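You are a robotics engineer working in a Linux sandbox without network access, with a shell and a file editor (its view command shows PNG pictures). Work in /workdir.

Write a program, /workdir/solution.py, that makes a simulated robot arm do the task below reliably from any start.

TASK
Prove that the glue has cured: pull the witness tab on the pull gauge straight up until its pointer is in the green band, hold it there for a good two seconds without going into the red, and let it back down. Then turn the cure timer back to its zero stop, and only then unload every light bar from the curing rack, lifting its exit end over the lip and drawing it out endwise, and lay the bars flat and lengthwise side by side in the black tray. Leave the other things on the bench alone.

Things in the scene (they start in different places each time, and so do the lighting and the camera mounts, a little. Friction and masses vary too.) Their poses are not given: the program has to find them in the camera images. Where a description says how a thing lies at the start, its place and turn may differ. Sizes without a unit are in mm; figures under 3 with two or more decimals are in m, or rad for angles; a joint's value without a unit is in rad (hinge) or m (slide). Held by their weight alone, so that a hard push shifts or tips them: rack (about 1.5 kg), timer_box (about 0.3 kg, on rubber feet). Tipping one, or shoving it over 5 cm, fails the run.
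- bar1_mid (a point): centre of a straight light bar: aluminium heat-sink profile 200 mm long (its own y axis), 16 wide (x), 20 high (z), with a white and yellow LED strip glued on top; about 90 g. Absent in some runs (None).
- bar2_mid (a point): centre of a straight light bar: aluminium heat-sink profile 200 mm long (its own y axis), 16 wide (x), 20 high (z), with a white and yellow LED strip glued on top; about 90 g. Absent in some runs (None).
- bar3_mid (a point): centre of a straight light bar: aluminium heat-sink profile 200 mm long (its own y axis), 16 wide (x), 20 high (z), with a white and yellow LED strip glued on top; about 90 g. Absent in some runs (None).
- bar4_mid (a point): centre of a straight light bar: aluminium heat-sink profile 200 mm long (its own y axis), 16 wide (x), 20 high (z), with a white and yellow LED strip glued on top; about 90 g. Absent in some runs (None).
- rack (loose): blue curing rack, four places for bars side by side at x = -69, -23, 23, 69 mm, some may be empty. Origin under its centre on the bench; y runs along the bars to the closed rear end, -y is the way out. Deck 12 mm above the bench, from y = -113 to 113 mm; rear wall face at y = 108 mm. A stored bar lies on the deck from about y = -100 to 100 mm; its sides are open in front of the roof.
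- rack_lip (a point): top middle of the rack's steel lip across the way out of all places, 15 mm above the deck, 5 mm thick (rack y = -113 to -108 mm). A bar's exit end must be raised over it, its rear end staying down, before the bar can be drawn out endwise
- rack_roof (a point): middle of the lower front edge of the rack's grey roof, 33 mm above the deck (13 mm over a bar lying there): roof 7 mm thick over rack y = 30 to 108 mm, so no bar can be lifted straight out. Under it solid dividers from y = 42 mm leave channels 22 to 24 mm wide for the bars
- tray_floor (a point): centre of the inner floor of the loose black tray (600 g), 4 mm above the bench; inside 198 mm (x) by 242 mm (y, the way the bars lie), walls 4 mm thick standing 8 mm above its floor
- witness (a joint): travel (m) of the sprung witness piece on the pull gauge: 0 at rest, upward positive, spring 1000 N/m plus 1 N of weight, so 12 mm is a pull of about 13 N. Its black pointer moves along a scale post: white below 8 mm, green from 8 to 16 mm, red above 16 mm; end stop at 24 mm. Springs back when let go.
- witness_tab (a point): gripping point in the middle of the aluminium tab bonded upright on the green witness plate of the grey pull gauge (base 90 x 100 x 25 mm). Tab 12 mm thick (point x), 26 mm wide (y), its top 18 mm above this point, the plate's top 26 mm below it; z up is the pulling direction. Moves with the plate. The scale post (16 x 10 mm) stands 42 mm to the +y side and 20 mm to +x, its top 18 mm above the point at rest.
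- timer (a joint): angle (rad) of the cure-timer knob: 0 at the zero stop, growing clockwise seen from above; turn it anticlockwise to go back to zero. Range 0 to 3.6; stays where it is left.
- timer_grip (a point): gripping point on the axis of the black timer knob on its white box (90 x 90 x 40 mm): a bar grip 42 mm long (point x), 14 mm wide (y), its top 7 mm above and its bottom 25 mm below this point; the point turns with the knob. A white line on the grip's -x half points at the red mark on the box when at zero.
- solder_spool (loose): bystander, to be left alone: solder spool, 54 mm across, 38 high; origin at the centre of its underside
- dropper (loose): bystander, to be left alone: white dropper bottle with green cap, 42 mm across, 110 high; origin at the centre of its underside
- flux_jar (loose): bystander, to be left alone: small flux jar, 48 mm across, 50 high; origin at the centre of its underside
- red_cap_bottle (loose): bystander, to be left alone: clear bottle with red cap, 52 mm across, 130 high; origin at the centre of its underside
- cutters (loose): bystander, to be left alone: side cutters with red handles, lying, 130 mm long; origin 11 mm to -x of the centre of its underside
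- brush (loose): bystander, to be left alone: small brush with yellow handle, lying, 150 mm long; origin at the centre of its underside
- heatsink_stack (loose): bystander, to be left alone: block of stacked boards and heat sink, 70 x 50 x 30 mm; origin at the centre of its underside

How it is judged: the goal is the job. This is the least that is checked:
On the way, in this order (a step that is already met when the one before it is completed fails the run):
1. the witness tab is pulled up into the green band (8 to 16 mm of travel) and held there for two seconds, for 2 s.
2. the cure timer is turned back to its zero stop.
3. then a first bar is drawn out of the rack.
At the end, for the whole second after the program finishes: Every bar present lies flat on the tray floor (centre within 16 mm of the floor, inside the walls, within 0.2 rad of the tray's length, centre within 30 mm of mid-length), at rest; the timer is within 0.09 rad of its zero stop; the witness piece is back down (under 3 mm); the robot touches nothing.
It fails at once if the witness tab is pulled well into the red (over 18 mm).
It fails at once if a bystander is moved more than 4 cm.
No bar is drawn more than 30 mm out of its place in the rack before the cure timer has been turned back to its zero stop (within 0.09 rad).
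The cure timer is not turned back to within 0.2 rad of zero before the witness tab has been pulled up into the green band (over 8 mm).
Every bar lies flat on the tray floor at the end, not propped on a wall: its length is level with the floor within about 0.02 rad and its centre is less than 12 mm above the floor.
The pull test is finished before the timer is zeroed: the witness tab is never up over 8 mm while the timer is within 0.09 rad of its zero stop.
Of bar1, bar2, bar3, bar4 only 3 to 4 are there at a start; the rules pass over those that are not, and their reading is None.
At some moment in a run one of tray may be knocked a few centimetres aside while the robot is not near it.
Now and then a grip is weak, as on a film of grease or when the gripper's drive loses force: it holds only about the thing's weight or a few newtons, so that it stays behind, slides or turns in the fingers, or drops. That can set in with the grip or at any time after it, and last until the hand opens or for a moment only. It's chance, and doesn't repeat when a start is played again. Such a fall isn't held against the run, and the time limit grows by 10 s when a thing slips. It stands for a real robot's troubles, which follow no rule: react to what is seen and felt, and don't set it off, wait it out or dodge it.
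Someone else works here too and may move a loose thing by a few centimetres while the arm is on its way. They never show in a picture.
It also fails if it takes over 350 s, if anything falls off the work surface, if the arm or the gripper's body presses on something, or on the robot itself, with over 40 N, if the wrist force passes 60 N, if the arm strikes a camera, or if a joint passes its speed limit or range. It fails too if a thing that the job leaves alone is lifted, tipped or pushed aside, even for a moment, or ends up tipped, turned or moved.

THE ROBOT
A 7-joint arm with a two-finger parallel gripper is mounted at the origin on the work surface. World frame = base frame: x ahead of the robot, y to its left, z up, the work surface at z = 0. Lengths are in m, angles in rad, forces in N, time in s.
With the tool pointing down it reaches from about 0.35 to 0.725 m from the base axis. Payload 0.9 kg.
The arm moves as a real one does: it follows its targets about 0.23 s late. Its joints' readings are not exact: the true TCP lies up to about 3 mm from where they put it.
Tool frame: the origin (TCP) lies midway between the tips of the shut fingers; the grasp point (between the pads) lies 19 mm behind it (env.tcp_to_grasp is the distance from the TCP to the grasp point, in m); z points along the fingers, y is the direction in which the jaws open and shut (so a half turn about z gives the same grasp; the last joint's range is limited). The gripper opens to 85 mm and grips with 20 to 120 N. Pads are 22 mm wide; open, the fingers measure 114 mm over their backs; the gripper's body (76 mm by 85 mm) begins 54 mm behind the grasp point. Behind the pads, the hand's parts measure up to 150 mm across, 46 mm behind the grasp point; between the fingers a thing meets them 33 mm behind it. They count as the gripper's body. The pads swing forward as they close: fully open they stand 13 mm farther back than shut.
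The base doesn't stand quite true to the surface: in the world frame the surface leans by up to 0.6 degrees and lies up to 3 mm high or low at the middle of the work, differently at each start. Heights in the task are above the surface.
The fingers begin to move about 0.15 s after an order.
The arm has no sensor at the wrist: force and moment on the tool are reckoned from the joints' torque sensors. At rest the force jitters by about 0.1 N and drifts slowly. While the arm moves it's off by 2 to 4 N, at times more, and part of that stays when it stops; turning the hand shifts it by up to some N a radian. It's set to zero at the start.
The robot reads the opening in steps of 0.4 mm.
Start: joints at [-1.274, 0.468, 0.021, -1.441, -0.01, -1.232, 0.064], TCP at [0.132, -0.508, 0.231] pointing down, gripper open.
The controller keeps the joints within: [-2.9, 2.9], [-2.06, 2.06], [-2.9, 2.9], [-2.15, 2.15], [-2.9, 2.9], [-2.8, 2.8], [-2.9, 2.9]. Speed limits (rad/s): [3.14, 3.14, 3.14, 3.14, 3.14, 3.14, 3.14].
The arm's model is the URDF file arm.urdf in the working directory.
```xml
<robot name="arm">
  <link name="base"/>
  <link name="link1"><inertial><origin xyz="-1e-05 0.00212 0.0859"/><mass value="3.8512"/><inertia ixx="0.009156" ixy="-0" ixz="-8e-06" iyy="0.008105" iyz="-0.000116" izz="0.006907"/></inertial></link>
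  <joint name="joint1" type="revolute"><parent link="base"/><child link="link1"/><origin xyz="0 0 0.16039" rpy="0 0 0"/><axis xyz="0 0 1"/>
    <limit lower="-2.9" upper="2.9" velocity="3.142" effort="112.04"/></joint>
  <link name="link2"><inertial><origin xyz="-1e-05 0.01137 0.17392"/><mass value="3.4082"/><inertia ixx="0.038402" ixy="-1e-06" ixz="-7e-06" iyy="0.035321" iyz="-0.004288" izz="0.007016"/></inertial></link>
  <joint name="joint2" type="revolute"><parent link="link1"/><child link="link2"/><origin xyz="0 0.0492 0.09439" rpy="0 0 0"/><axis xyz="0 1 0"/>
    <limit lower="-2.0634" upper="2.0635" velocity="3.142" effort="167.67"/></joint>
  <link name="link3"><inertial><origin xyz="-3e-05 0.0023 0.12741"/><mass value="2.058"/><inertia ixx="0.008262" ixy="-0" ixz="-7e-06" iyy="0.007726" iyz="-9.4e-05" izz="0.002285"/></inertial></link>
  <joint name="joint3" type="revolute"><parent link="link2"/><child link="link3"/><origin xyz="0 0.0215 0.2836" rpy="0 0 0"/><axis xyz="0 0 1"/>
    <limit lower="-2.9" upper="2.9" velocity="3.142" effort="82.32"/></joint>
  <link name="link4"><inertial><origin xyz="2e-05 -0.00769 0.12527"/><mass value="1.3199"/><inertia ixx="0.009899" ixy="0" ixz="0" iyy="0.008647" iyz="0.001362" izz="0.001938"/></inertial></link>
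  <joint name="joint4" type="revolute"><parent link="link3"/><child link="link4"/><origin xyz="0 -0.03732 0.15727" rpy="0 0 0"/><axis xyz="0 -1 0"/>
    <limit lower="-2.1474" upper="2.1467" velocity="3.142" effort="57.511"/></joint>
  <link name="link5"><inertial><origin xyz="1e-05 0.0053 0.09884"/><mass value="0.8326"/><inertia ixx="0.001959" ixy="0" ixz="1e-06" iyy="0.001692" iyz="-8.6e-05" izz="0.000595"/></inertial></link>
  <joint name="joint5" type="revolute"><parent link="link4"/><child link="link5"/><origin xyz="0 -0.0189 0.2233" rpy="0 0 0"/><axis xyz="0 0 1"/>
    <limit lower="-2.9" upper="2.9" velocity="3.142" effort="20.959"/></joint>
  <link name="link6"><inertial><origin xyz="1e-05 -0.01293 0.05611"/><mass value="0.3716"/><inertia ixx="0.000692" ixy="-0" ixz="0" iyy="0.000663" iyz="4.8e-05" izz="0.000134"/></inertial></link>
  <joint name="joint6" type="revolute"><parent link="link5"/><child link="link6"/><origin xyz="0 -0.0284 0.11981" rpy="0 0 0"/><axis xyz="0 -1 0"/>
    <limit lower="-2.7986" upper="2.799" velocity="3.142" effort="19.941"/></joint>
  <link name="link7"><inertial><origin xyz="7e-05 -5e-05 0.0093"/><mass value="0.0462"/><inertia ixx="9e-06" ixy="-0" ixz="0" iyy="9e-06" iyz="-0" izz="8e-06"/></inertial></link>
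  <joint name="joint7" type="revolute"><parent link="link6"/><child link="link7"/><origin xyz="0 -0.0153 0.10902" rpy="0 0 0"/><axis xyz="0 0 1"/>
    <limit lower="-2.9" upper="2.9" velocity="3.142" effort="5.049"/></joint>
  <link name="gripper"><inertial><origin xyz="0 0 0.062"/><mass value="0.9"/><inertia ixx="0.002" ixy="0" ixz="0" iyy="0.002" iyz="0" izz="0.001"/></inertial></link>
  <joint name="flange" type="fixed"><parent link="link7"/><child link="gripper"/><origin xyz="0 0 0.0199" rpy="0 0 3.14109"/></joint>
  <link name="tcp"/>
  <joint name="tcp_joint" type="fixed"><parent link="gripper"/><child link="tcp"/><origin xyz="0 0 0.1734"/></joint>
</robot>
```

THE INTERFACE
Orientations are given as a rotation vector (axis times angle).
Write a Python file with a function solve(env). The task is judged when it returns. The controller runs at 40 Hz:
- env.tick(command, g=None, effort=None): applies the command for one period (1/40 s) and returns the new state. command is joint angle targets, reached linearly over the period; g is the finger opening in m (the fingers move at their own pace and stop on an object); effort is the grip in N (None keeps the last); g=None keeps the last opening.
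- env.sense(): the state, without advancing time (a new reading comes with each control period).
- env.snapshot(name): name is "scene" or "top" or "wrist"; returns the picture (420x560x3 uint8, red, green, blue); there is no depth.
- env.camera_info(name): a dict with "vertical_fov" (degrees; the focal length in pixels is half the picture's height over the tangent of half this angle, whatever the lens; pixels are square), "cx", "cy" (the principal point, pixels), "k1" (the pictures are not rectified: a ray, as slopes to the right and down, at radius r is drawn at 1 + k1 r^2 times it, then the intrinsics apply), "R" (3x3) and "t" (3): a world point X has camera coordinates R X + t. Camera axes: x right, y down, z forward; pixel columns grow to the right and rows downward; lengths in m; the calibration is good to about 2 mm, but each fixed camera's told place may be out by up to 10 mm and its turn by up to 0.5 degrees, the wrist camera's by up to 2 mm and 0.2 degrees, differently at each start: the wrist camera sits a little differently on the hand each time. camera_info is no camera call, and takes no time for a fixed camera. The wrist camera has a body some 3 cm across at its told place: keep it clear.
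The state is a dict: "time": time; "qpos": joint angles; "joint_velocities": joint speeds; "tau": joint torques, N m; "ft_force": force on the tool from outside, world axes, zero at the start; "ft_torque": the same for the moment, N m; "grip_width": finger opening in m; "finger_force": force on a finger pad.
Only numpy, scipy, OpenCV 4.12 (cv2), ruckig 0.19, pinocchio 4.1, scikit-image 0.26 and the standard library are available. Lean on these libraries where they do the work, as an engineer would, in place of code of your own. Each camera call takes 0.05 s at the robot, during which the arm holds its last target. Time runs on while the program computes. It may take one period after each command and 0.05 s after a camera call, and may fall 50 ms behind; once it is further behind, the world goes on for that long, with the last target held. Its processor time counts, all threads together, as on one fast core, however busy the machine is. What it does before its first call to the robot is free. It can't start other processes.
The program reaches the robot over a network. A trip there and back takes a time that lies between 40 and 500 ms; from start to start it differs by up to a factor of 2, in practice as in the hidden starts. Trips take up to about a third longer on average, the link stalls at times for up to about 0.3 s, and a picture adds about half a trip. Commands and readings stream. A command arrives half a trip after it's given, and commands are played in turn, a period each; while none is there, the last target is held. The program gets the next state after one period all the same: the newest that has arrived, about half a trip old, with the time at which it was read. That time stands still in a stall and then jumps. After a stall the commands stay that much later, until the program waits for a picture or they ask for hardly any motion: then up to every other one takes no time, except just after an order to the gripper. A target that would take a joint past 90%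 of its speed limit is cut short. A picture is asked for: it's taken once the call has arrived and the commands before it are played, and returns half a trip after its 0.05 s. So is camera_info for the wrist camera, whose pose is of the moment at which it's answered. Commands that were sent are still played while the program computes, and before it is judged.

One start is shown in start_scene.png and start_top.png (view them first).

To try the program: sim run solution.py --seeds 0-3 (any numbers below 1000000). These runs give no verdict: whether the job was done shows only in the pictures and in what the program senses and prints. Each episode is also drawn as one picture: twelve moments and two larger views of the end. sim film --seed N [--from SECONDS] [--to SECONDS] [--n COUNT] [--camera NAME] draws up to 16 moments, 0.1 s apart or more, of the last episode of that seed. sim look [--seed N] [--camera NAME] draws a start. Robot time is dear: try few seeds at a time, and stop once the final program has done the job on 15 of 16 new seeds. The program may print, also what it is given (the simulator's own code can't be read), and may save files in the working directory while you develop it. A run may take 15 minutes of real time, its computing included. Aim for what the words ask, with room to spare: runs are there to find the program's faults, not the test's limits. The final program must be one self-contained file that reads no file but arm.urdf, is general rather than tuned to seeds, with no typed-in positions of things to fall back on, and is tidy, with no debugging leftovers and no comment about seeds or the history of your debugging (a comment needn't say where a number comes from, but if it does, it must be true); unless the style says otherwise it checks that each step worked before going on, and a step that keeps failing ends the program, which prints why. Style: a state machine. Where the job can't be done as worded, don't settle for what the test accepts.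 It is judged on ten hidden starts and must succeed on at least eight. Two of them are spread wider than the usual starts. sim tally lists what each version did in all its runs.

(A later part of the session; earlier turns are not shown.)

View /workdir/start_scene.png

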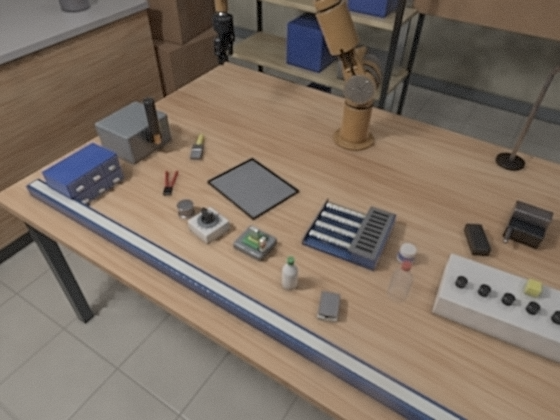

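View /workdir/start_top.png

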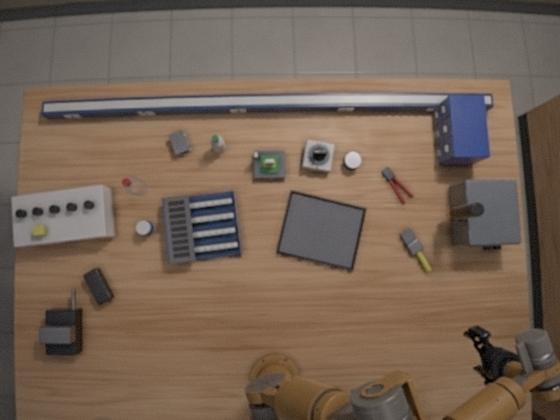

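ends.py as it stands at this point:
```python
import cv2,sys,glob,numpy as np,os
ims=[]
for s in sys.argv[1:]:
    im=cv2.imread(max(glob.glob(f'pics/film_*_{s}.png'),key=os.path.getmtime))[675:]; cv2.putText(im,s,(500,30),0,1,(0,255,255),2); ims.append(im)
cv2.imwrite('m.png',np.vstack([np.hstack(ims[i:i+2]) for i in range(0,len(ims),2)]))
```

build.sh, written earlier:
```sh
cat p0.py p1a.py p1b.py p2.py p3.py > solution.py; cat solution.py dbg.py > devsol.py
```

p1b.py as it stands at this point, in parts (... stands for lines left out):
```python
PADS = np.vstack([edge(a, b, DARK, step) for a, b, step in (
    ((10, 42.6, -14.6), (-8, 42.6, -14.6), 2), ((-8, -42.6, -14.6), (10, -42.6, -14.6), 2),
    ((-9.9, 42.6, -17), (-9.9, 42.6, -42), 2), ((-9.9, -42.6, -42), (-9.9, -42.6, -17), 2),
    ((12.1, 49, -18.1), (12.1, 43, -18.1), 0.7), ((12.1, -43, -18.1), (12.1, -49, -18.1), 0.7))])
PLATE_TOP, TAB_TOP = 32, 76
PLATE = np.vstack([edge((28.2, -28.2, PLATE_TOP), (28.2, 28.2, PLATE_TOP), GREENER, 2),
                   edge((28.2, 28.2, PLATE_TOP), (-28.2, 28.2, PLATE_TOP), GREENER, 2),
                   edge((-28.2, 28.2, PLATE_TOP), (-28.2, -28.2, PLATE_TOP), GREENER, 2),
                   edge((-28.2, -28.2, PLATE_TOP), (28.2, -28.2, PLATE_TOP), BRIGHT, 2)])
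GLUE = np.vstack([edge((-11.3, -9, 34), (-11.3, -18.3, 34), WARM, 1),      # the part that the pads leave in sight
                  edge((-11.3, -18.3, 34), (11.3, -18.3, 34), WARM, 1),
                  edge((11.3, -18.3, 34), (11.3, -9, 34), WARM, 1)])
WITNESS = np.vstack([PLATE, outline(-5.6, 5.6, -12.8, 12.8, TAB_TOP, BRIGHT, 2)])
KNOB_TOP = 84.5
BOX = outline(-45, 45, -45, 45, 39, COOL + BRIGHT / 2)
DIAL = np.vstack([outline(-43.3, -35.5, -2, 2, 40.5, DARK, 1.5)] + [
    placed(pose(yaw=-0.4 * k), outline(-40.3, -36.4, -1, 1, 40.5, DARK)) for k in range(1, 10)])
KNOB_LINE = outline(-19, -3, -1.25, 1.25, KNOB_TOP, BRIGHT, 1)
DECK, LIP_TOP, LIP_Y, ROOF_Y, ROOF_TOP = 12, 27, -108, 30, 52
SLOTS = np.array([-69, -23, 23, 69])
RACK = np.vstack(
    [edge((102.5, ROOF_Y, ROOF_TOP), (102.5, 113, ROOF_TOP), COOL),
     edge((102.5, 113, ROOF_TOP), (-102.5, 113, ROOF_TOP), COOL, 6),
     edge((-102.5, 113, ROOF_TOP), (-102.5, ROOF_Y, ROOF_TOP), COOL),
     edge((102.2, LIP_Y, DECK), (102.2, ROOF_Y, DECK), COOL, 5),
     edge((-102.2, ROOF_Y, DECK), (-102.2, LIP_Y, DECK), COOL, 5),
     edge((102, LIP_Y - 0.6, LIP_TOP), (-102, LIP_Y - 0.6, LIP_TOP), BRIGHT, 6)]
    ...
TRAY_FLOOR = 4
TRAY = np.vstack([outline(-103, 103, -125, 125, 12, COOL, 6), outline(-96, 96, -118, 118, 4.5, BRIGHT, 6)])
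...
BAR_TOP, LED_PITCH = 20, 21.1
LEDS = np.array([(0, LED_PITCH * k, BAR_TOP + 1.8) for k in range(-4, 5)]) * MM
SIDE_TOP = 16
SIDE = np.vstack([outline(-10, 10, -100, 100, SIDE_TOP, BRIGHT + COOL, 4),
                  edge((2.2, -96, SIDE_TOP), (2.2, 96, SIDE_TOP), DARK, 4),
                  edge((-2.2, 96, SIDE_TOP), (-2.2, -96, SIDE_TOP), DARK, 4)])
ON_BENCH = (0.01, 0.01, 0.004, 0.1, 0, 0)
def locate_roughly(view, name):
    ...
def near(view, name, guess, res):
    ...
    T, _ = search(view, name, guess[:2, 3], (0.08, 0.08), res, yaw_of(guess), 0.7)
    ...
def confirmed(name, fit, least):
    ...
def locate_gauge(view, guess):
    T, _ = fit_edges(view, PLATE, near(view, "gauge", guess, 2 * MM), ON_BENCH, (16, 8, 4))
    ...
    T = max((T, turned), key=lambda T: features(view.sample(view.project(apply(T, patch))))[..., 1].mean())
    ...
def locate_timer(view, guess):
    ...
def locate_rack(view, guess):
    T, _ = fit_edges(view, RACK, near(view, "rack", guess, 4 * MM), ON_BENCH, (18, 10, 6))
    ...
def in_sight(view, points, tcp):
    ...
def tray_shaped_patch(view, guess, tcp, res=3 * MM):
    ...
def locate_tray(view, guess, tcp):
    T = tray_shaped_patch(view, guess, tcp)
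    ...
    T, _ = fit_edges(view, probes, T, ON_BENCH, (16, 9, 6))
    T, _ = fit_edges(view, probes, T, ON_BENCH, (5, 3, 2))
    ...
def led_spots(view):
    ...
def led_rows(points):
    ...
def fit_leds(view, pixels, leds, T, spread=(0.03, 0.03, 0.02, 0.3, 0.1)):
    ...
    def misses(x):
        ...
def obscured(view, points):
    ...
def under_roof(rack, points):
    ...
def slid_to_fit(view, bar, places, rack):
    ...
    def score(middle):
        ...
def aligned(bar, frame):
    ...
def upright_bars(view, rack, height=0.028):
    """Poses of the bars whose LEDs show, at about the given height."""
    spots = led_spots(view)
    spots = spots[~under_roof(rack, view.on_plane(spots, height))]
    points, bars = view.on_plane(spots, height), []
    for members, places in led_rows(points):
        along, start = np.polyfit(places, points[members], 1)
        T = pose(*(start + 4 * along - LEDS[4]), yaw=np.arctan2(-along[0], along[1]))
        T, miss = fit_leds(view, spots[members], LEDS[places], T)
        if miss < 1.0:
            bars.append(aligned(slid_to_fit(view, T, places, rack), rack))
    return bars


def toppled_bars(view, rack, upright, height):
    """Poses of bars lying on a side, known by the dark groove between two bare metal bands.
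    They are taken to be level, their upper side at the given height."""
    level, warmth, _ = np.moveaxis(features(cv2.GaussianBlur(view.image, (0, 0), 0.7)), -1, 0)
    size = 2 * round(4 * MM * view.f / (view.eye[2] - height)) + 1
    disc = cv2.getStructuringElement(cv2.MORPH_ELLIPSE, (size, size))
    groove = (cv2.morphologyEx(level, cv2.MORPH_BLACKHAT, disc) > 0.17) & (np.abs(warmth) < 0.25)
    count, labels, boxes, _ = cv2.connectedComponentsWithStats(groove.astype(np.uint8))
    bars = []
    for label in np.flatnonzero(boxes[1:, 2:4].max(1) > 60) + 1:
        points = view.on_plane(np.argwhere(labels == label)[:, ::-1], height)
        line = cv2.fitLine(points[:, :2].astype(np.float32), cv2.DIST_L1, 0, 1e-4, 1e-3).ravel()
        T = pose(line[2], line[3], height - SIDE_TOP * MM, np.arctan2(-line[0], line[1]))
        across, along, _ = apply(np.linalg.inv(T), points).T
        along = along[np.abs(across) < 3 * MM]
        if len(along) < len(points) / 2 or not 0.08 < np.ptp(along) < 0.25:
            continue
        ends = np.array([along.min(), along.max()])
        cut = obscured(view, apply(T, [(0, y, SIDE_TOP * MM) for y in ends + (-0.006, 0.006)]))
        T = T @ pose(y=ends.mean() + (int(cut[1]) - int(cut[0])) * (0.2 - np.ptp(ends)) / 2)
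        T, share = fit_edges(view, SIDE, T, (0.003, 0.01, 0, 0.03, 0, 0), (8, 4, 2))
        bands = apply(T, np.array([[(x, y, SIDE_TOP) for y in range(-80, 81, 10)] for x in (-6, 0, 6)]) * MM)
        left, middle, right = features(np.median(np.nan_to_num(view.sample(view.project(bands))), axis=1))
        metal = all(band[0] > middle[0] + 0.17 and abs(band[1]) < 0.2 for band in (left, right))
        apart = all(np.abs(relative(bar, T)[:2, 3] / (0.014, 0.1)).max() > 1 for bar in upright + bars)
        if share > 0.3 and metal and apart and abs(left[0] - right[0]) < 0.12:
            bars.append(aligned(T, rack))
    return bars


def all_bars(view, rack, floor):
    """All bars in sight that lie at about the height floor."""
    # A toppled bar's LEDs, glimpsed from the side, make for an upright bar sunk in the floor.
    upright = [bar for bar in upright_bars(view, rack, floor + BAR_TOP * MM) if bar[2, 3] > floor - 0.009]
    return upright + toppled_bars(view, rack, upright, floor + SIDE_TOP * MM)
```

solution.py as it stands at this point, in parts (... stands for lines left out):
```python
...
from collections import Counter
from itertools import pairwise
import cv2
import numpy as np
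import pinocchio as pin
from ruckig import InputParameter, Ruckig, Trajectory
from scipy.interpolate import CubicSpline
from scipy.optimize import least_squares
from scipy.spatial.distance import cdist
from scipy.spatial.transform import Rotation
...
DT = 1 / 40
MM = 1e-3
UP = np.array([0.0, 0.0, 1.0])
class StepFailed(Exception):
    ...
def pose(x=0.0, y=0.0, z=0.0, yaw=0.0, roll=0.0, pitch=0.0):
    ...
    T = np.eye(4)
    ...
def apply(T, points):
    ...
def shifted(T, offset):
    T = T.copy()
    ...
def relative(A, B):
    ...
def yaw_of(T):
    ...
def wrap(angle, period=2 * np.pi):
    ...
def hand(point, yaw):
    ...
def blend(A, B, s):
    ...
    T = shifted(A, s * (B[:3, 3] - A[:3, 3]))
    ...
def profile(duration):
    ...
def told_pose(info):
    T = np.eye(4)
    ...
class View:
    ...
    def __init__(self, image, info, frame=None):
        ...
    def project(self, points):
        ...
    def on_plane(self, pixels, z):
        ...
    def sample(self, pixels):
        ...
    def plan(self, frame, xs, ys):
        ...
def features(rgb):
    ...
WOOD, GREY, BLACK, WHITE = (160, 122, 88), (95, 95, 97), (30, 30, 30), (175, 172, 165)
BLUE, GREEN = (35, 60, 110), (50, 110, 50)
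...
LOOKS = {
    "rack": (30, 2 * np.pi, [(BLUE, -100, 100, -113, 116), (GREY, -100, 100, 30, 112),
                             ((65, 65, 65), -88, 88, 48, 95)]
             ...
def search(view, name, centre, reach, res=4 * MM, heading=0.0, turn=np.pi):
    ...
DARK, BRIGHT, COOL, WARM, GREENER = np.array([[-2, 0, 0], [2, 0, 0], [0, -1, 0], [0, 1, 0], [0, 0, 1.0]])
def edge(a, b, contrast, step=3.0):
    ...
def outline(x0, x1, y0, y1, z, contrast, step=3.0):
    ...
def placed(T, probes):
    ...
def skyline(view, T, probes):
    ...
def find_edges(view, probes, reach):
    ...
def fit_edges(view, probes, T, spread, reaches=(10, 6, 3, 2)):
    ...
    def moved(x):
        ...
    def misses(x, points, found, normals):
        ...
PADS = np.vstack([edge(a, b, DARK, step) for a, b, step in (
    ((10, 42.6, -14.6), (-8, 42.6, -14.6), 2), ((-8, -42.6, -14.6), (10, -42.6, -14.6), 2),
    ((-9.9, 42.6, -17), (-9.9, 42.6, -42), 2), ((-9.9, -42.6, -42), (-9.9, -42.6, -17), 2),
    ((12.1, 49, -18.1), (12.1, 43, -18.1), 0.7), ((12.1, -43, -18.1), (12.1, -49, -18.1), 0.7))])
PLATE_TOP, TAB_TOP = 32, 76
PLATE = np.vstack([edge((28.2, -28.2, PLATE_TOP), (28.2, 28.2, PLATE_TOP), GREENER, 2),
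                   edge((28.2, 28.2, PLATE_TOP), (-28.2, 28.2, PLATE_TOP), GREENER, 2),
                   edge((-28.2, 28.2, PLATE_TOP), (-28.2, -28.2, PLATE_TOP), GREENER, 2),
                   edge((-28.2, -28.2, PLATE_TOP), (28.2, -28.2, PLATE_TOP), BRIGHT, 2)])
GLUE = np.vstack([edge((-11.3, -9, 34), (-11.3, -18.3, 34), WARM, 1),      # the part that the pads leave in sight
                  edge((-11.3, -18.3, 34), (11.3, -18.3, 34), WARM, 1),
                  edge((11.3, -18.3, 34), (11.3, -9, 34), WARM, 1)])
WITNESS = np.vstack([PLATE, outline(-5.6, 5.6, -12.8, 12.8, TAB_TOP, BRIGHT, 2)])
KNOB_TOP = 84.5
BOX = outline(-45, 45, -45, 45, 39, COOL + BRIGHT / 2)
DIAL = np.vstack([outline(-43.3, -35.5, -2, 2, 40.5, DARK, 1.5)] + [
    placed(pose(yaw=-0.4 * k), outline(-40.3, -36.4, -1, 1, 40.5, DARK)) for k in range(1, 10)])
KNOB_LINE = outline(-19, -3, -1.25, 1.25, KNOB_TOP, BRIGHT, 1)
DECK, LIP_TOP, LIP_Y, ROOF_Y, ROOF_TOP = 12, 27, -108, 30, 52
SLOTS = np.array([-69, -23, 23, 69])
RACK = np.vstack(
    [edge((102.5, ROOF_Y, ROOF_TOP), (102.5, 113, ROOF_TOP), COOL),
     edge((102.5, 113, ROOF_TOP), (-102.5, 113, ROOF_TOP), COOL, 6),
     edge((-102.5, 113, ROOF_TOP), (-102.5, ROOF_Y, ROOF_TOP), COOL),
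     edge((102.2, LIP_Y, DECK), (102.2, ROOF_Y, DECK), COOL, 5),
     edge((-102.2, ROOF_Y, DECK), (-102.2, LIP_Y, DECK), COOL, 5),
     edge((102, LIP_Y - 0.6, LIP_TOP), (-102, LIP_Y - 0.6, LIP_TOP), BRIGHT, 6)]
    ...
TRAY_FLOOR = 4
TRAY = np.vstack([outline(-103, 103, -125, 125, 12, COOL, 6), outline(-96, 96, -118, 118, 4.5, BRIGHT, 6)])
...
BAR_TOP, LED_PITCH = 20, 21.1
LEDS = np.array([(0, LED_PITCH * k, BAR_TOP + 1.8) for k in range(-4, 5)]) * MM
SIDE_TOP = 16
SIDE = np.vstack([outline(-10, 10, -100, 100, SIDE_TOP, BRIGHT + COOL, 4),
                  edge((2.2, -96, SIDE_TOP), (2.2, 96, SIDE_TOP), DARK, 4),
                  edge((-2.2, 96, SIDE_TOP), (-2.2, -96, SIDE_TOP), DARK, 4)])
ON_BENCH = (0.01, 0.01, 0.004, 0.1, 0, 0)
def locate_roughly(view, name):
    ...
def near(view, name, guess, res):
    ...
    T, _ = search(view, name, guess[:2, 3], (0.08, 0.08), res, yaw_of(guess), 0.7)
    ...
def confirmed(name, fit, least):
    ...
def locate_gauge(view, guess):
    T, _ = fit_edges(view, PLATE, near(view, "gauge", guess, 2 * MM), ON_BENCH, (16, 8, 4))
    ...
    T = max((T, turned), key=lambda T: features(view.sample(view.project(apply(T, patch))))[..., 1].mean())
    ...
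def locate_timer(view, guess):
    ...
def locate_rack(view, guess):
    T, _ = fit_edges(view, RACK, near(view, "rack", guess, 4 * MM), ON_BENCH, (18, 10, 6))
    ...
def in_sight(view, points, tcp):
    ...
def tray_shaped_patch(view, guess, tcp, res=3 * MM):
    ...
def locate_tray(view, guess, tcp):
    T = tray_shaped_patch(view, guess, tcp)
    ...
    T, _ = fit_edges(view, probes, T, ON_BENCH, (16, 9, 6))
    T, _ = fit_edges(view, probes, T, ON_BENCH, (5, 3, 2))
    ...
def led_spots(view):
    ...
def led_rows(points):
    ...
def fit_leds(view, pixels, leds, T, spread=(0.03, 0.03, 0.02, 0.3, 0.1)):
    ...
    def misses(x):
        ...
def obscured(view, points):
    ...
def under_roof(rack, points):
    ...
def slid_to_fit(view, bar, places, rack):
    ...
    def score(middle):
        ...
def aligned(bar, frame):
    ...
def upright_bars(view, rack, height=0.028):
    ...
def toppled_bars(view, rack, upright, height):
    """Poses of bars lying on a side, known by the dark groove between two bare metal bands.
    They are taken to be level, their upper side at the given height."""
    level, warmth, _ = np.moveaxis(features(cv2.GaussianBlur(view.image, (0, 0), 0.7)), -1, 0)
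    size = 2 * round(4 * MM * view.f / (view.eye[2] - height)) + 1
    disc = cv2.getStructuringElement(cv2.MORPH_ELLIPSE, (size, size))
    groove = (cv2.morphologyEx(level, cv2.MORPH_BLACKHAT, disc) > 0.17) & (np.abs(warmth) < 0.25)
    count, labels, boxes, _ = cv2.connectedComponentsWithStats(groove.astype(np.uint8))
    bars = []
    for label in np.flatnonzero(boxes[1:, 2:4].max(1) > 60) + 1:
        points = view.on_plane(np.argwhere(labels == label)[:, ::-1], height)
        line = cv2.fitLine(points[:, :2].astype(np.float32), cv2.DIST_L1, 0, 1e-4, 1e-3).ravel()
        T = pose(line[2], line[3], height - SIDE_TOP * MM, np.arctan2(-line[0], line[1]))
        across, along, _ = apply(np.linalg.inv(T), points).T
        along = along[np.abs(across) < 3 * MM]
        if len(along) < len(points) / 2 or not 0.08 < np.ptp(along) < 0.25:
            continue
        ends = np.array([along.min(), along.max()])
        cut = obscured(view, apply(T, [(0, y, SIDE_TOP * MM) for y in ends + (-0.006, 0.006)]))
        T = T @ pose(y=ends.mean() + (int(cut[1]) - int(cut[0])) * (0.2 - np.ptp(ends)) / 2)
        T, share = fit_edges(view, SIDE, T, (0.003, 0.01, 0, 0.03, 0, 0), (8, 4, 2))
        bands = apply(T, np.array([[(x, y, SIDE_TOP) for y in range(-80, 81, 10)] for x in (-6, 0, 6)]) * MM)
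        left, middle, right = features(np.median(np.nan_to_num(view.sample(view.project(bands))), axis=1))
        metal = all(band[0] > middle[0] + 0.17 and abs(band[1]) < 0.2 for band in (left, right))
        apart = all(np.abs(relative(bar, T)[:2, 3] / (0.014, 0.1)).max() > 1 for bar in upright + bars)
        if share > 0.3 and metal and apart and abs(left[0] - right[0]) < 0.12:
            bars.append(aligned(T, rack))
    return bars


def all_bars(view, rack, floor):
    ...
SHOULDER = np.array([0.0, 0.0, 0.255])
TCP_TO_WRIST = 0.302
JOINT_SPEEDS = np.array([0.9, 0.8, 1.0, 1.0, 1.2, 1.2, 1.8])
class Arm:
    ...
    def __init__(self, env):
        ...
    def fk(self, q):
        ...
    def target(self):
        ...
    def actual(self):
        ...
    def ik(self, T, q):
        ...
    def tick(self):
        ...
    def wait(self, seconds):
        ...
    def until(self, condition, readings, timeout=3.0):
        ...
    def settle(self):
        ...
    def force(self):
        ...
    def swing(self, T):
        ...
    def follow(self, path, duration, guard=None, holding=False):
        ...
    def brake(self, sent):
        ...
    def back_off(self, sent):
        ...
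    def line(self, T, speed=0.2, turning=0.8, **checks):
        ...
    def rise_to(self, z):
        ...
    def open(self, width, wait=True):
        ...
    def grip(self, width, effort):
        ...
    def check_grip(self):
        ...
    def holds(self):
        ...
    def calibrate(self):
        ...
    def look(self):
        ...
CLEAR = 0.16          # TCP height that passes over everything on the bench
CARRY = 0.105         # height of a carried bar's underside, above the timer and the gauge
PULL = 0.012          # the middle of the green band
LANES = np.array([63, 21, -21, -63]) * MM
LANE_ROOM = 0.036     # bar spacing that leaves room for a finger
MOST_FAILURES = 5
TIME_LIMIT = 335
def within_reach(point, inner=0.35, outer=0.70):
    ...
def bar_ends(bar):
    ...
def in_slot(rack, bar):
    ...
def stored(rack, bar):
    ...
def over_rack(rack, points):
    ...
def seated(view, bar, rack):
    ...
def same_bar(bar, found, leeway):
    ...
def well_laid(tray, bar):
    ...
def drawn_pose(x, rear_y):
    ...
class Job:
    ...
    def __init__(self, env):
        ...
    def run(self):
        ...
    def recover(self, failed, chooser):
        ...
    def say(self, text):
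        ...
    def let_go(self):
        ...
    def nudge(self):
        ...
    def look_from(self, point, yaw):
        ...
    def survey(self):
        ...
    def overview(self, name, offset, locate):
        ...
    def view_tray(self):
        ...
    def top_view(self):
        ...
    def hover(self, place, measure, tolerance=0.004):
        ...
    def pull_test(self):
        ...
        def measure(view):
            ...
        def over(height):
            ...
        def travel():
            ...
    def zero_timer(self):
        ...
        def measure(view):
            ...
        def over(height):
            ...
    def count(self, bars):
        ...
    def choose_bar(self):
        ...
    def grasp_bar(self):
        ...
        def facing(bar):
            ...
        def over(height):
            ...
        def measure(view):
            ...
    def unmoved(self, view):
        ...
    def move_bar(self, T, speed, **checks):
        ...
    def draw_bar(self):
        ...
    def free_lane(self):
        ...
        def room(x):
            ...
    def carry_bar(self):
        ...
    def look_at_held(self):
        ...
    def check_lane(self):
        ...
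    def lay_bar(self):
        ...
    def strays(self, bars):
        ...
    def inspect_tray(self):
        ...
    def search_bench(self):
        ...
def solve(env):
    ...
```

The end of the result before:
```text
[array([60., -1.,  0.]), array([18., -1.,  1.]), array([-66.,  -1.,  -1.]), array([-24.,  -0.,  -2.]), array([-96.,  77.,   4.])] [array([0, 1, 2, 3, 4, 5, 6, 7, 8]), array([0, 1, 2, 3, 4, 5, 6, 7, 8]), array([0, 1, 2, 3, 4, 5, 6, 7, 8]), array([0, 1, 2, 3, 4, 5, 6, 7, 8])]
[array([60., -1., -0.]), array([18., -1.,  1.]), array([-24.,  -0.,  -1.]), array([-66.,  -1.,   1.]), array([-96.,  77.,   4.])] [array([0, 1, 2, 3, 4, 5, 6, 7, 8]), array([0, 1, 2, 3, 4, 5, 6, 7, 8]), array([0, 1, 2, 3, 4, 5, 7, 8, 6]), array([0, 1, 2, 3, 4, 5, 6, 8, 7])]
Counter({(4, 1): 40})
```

```bash
cd /workdir; cat > t2.py <<'E'
exec(open('dev.py').read())
s=open('p1b.py').read(); s=s[s.index('def toppled_bars'):s.index('def all_bars')]
s=s.replace("            bars.append(aligned","""            print('   ',p6(T)[:4],'len %.3f'%np.ptp(ends),'share %.2f'%share,[round(fit_edges(view,p,T,(MM,0,0,0,0,0),(2,))[1],2) for p in (SIDE[5:55],SIDE[60:110] if 0 else SIDE[55:105],SIDE[110:])],left,middle,right)
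            bars.append(aligned""")
exec(s)
R=pose(.5345,.1686,-.0027,-.108)
for n,h in ((790703,.013),(515926,.018),(381951,.016),(224919,.015),(748426,.018),(474894,.02),(11904,.022)):
    G,V=load(n); print(n)
    for v in V:
        if v.eye[2]>.22: toppled_bars(v,R,upright_bars(v,R),h)
v=load(224919)[0]['views'][37]
for f in sorted(glob.glob('pics/film_*_[234]00?.png')):
    im=cv2.resize(cv2.imread(f)[675:,:600,::-1],(560,420),interpolation=cv2.INTER_CUBIC); w=View(im,v[1],v[2]); u=upright_bars(w,R,.02); print(f[-8:-4],len(u),end=' '); toppled_bars(w,R,u,.015)
E
python t2.py
```

```text
790703
    [ 451.386 -157.081   -3.      -3.102] len 0.199 share 0.74 [np.float64(0.9), np.float64(0.66), np.float64(0.97)] [ 2.615  0.027 -0.004] [ 2.154  0.011 -0.012] [ 2.646  0.025 -0.004]
    [ 452.02  -157.623   -3.      -3.105] len 0.200 share 0.92 [np.float64(0.9), np.float64(1.0), np.float64(1.0)] [ 2.602  0.027 -0.004] [ 2.196  0.013 -0.019] [2.641 0.025 0.001]
    [405.798  44.757  -3.     -1.691] len 0.139 share 0.62 [np.float64(0.74), np.float64(0.74), np.float64(0.82)] [ 2.479  0.018 -0.008] [ 2.008  0.017 -0.014] [ 2.488  0.021 -0.005]
    [399.426  34.347  -3.     -1.807] len 0.202 share 0.89 [np.float64(0.86), np.float64(1.0), np.float64(0.99)] [ 2.543  0.031 -0.004] [ 2.113  0.015 -0.011] [ 2.55   0.03  -0.004]
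515926
    [451.877 -10.259   2.     -1.149] len 0.135 share 0.76 [np.float64(0.68), np.float64(0.82), np.float64(0.83)] [2.612 0.015 0.02 ] [ 2.032 -0.013  0.037] [2.605 0.023 0.021]
    [450.735  -9.463   2.     -1.145] len 0.196 share 0.72 [np.float64(0.92), np.float64(1.0), np.float64(1.0)] [2.572 0.008 0.02 ] [ 2.079 -0.027 -0.003] [2.598 0.006 0.022]
    [ 506.473 -190.694    2.      -0.018] len 0.199 share 0.75 [np.float64(0.96), np.float64(1.0), np.float64(1.0)] [2.562 0.009 0.023] [2.007 0.    0.027] [2.594 0.006 0.021]
    [ 506.753 -191.462    2.      -0.016] len 0.140 share 0.65 [np.float64(0.82), np.float64(0.82), np.float64(0.8)] [2.568 0.007 0.023] [ 2.065  0.035 -0.008] [2.517 0.008 0.024]
    [ 506.098 -191.018    2.      -0.019] len 0.199 share 0.74 [np.float64(0.96), np.float64(1.0), np.float64(1.0)] [2.573 0.01  0.025] [ 2.027 -0.     0.022] [2.598 0.011 0.023]
381951
    [ 310.621 -186.44     0.      -2.701] len 0.200 share 0.98 [np.float64(0.94), np.float64(1.0), np.float64(1.0)] [2.635 0.005 0.003] [ 2.177 -0.017 -0.007] [2.635 0.01  0.007]
    [ 310.07  -188.082    0.      -2.703] len 0.201 share 0.76 [np.float64(0.9), np.float64(0.92), np.float64(0.9)] [2.657 0.007 0.005] [ 2.267 -0.023 -0.017] [2.662 0.006 0.003]
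    [ 337.674 -189.438    0.      -3.021] len 0.140 share 0.80 [np.float64(0.9), np.float64(0.72), np.float64(0.82)] [2.644 0.005 0.004] [ 2.244 -0.022 -0.013] [2.617 0.005 0.004]
    [ 336.558 -187.825    0.      -3.019] len 0.200 share 0.98 [np.float64(0.94), np.float64(1.0), np.float64(0.96)] [2.629 0.004 0.003] [ 2.172 -0.02  -0.007] [2.627 0.01  0.   ]
224919
748426
    [ 287.493 -261.462    2.      -0.221] len 0.213 share 0.35 [np.float64(0.46), 0.0, np.float64(0.5)] [ 2.509  0.093 -0.019] [ 2.271  0.114 -0.036] [ 2.503  0.022 -0.017]
    [ 466.933 -301.874    2.      -0.22 ] len 0.203 share 0.40 [np.float64(0.16), np.float64(0.48), np.float64(0.58)] [ 2.435 -0.003 -0.018] [ 2.101  0.045 -0.011] [ 2.332  0.042 -0.011]
474894
    [550.312 -83.465   4.     -3.02 ] len 0.196 share 0.35 [np.float64(0.4), np.float64(0.06), np.float64(0.49)] [2.439 0.061 0.005] [1.912 0.038 0.004] [ 2.518 -0.021 -0.002]
11904
    [ 332.404 -202.283    6.      -0.159] len 0.215 share 0.31 [np.float64(0.56), 0.0, np.float64(0.44)] [ 2.4    0.078 -0.011] [ 2.072  0.121 -0.033] [ 2.519  0.006 -0.024]
2000 3 2001 4     [457.38  -99.341  -1.     -3.116] len 0.101 share 0.43 [np.float64(0.42), np.float64(0.22), np.float64(0.57)] [ 2.39   0.128 -0.005] [ 1.964  0.054 -0.02 ] [2.329 0.128 0.02 ]
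2002 4 2003 3 2004 4 2005 4 2006 3 2007 4 2001 0 2003 0 3000 4 3001 4 3002 4 3003 3 3004 3     [451.591 -70.433  -1.     -0.05 ] len 0.085 share 0.35 [np.float64(0.36), np.float64(0.32), np.float64(0.47)] [ 1.904  0.15  -0.009] [ 1.666  0.4   -0.178] [ 1.896  0.133 -0.04 ]
3005 3 3006 4 3007 3 3005 3 4000 4     [ 388.677 -272.459   -1.      -0.057] len 0.198 share 0.39 [np.float64(0.78), 0.0, np.float64(0.5)] [ 2.424  0.14  -0.008] [ 2.23   0.108 -0.026] [ 2.54   0.015 -0.035]
4001 4 4002 4 4003 4 4004 3 4005 4 4006 4     [ 395.879 -171.85    -1.      -0.083] len 0.135 share 0.34 [np.float64(0.46), np.float64(0.22), np.float64(0.52)] [ 2.428  0.079 -0.006] [ 1.966  0.027 -0.007] [ 2.45  -0.009 -0.017]
4007 4
```

```bash
cd /workdir; sed -i 's/share > 0.3 and metal/share > 0.53 and metal/' p1b.py; sh build.sh; md5sum solution.py; sim run solution.py --seeds 5000-5007 | grep -v 'drawn\|put down\|turning';  python ends.py $(seq 5000 5007)
```

View /workdir/m.png

```text
aadcbade7fca46d4b76af8efd1dd042e  solution.py
seed 5000: ran (135.03 s, 1.66 s of it while the program computed)
  peaks (forces smoothed over 0.04 s; joint_speed as a share of its limit): {'wrist_N': 15.55, 'joint_speed': 0.53}; upsets: ['tray was moved 32 mm at 2.7 s', 'tray knocked at 22.2 s']
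  printed:
      18.4 s  witness held at 11.5 mm, 19.3 N
      35.1 s  timer at -0.005 rad
      52.6 s  the tray is not seen where it was; looking from higher up
     133.5 s  4 of 4 bars lie well in the tray
     133.5 s  job done
seed 5001: ran (158.51 s, 2.27 s of it while the program computed)
  peaks (forces smoothed over 0.04 s; joint_speed as a share of its limit): {'wrist_N': 16.44, 'joint_speed': 0.53}; upsets: ['tray knocked at 37.0 s']
  printed:
      18.0 s  witness held at 11.1 mm, 17.3 N
      33.3 s  timer at -0.004 rad
      47.1 s  draw_bar failed: the grip is weak, 12 N
      55.4 s  grasp_bar failed: the grip is weak, 11 N
      63.6 s  grasp_bar failed: the grip is weak, 8 N
      75.8 s  the tray is not seen where it was; looking from higher up
     157.0 s  4 of 4 bars lie well in the tray
     157.0 s  job done
seed 5002: ran (109.27 s, 2.23 s of it while the program computed)
  peaks (forces smoothed over 0.04 s; joint_speed as a share of its limit): {'wrist_N': 17.58, 'joint_speed': 0.54}; upsets: ['tray was moved 31 mm at 26.6 s', 'tray knocked at 50.0 s']
  printed:
      20.2 s  witness held at 12.1 mm, 19.1 N
      35.7 s  timer at 0.000 rad
      52.3 s  the tray is not seen where it was; looking from higher up
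     107.6 s  3 of 3 bars lie well in the tray
     107.6 s  job done
seed 5003: ran (111.39 s, 1.76 s of it while the program computed)
  peaks (forces smoothed over 0.04 s; joint_speed as a share of its limit): {'wrist_N': 16.34, 'joint_speed': 0.54}; upsets: ['tray was moved 25 mm at 6.4 s', 'tray knocked at 13.8 s']
  printed:
      17.9 s  witness held at 10.9 mm, 16.5 N
      34.2 s  timer at 0.000 rad
      50.5 s  the tray is not seen where it was; looking from higher up
     109.9 s  3 of 3 bars lie well in the tray
     109.9 s  job done
seed 5004: ran (126.34 s, 1.93 s of it while the program computed)
  peaks (forces smoothed over 0.04 s; joint_speed as a share of its limit): {'wrist_N': 15.56, 'joint_speed': 0.54}; upsets: ['tray knocked at 53.7 s']
  printed:
      17.2 s  witness held at 12.1 mm, 22.2 N
      31.6 s  timer at -0.002 rad
      67.5 s  the tray is not seen where it was; looking from higher up
     124.8 s  4 of 4 bars lie well in the tray
     124.8 s  job done
seed 5005: ran (134.78 s, 2.12 s of it while the program computed)
  peaks (forces smoothed over 0.04 s; joint_speed as a share of its limit): {'wrist_N': 15.13, 'joint_speed': 0.53}; upsets: ['tray knocked at 36.6 s']
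  printed:
      17.9 s  witness held at 11.3 mm, 22.0 N
      33.8 s  timer at 0.003 rad
      50.9 s  the tray is not seen where it was; looking from higher up
     133.3 s  4 of 4 bars lie well in the tray
     133.3 s  job done
seed 5006: ran (151.15 s, 2.0 s of it while the program computed)
  peaks (forces smoothed over 0.04 s; joint_speed as a share of its limit): {'wrist_N': 43.24, 'joint_speed': 0.54}
  printed:
      18.5 s  witness held at 12.2 mm, 19.1 N
      33.5 s  timer at -0.002 rad
      85.7 s  grasp_bar failed: the grip is weak, 5 N
      97.2 s  draw_bar failed: the bar slid in the fingers
     113.4 s  the bar has moved in the fingers
     113.4 s  check_lane failed: the bar is not where it was seen
     149.6 s  4 of 4 bars lie well in the tray
     149.6 s  job done
seed 5007: ran (112.42 s, 1.83 s of it while the program computed)
  peaks (forces smoothed over 0.04 s; joint_speed as a share of its limit): {'wrist_N': 15.19, 'joint_speed': 0.53}
  printed:
      17.8 s  witness held at 11.5 mm, 21.5 N
      34.2 s  timer at 0.001 rad
      41.7 s  grasp_bar failed: the grip is weak, 5 N
     110.9 s  3 of 3 bars lie well in the tray
     110.9 s  job done
8 run
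```

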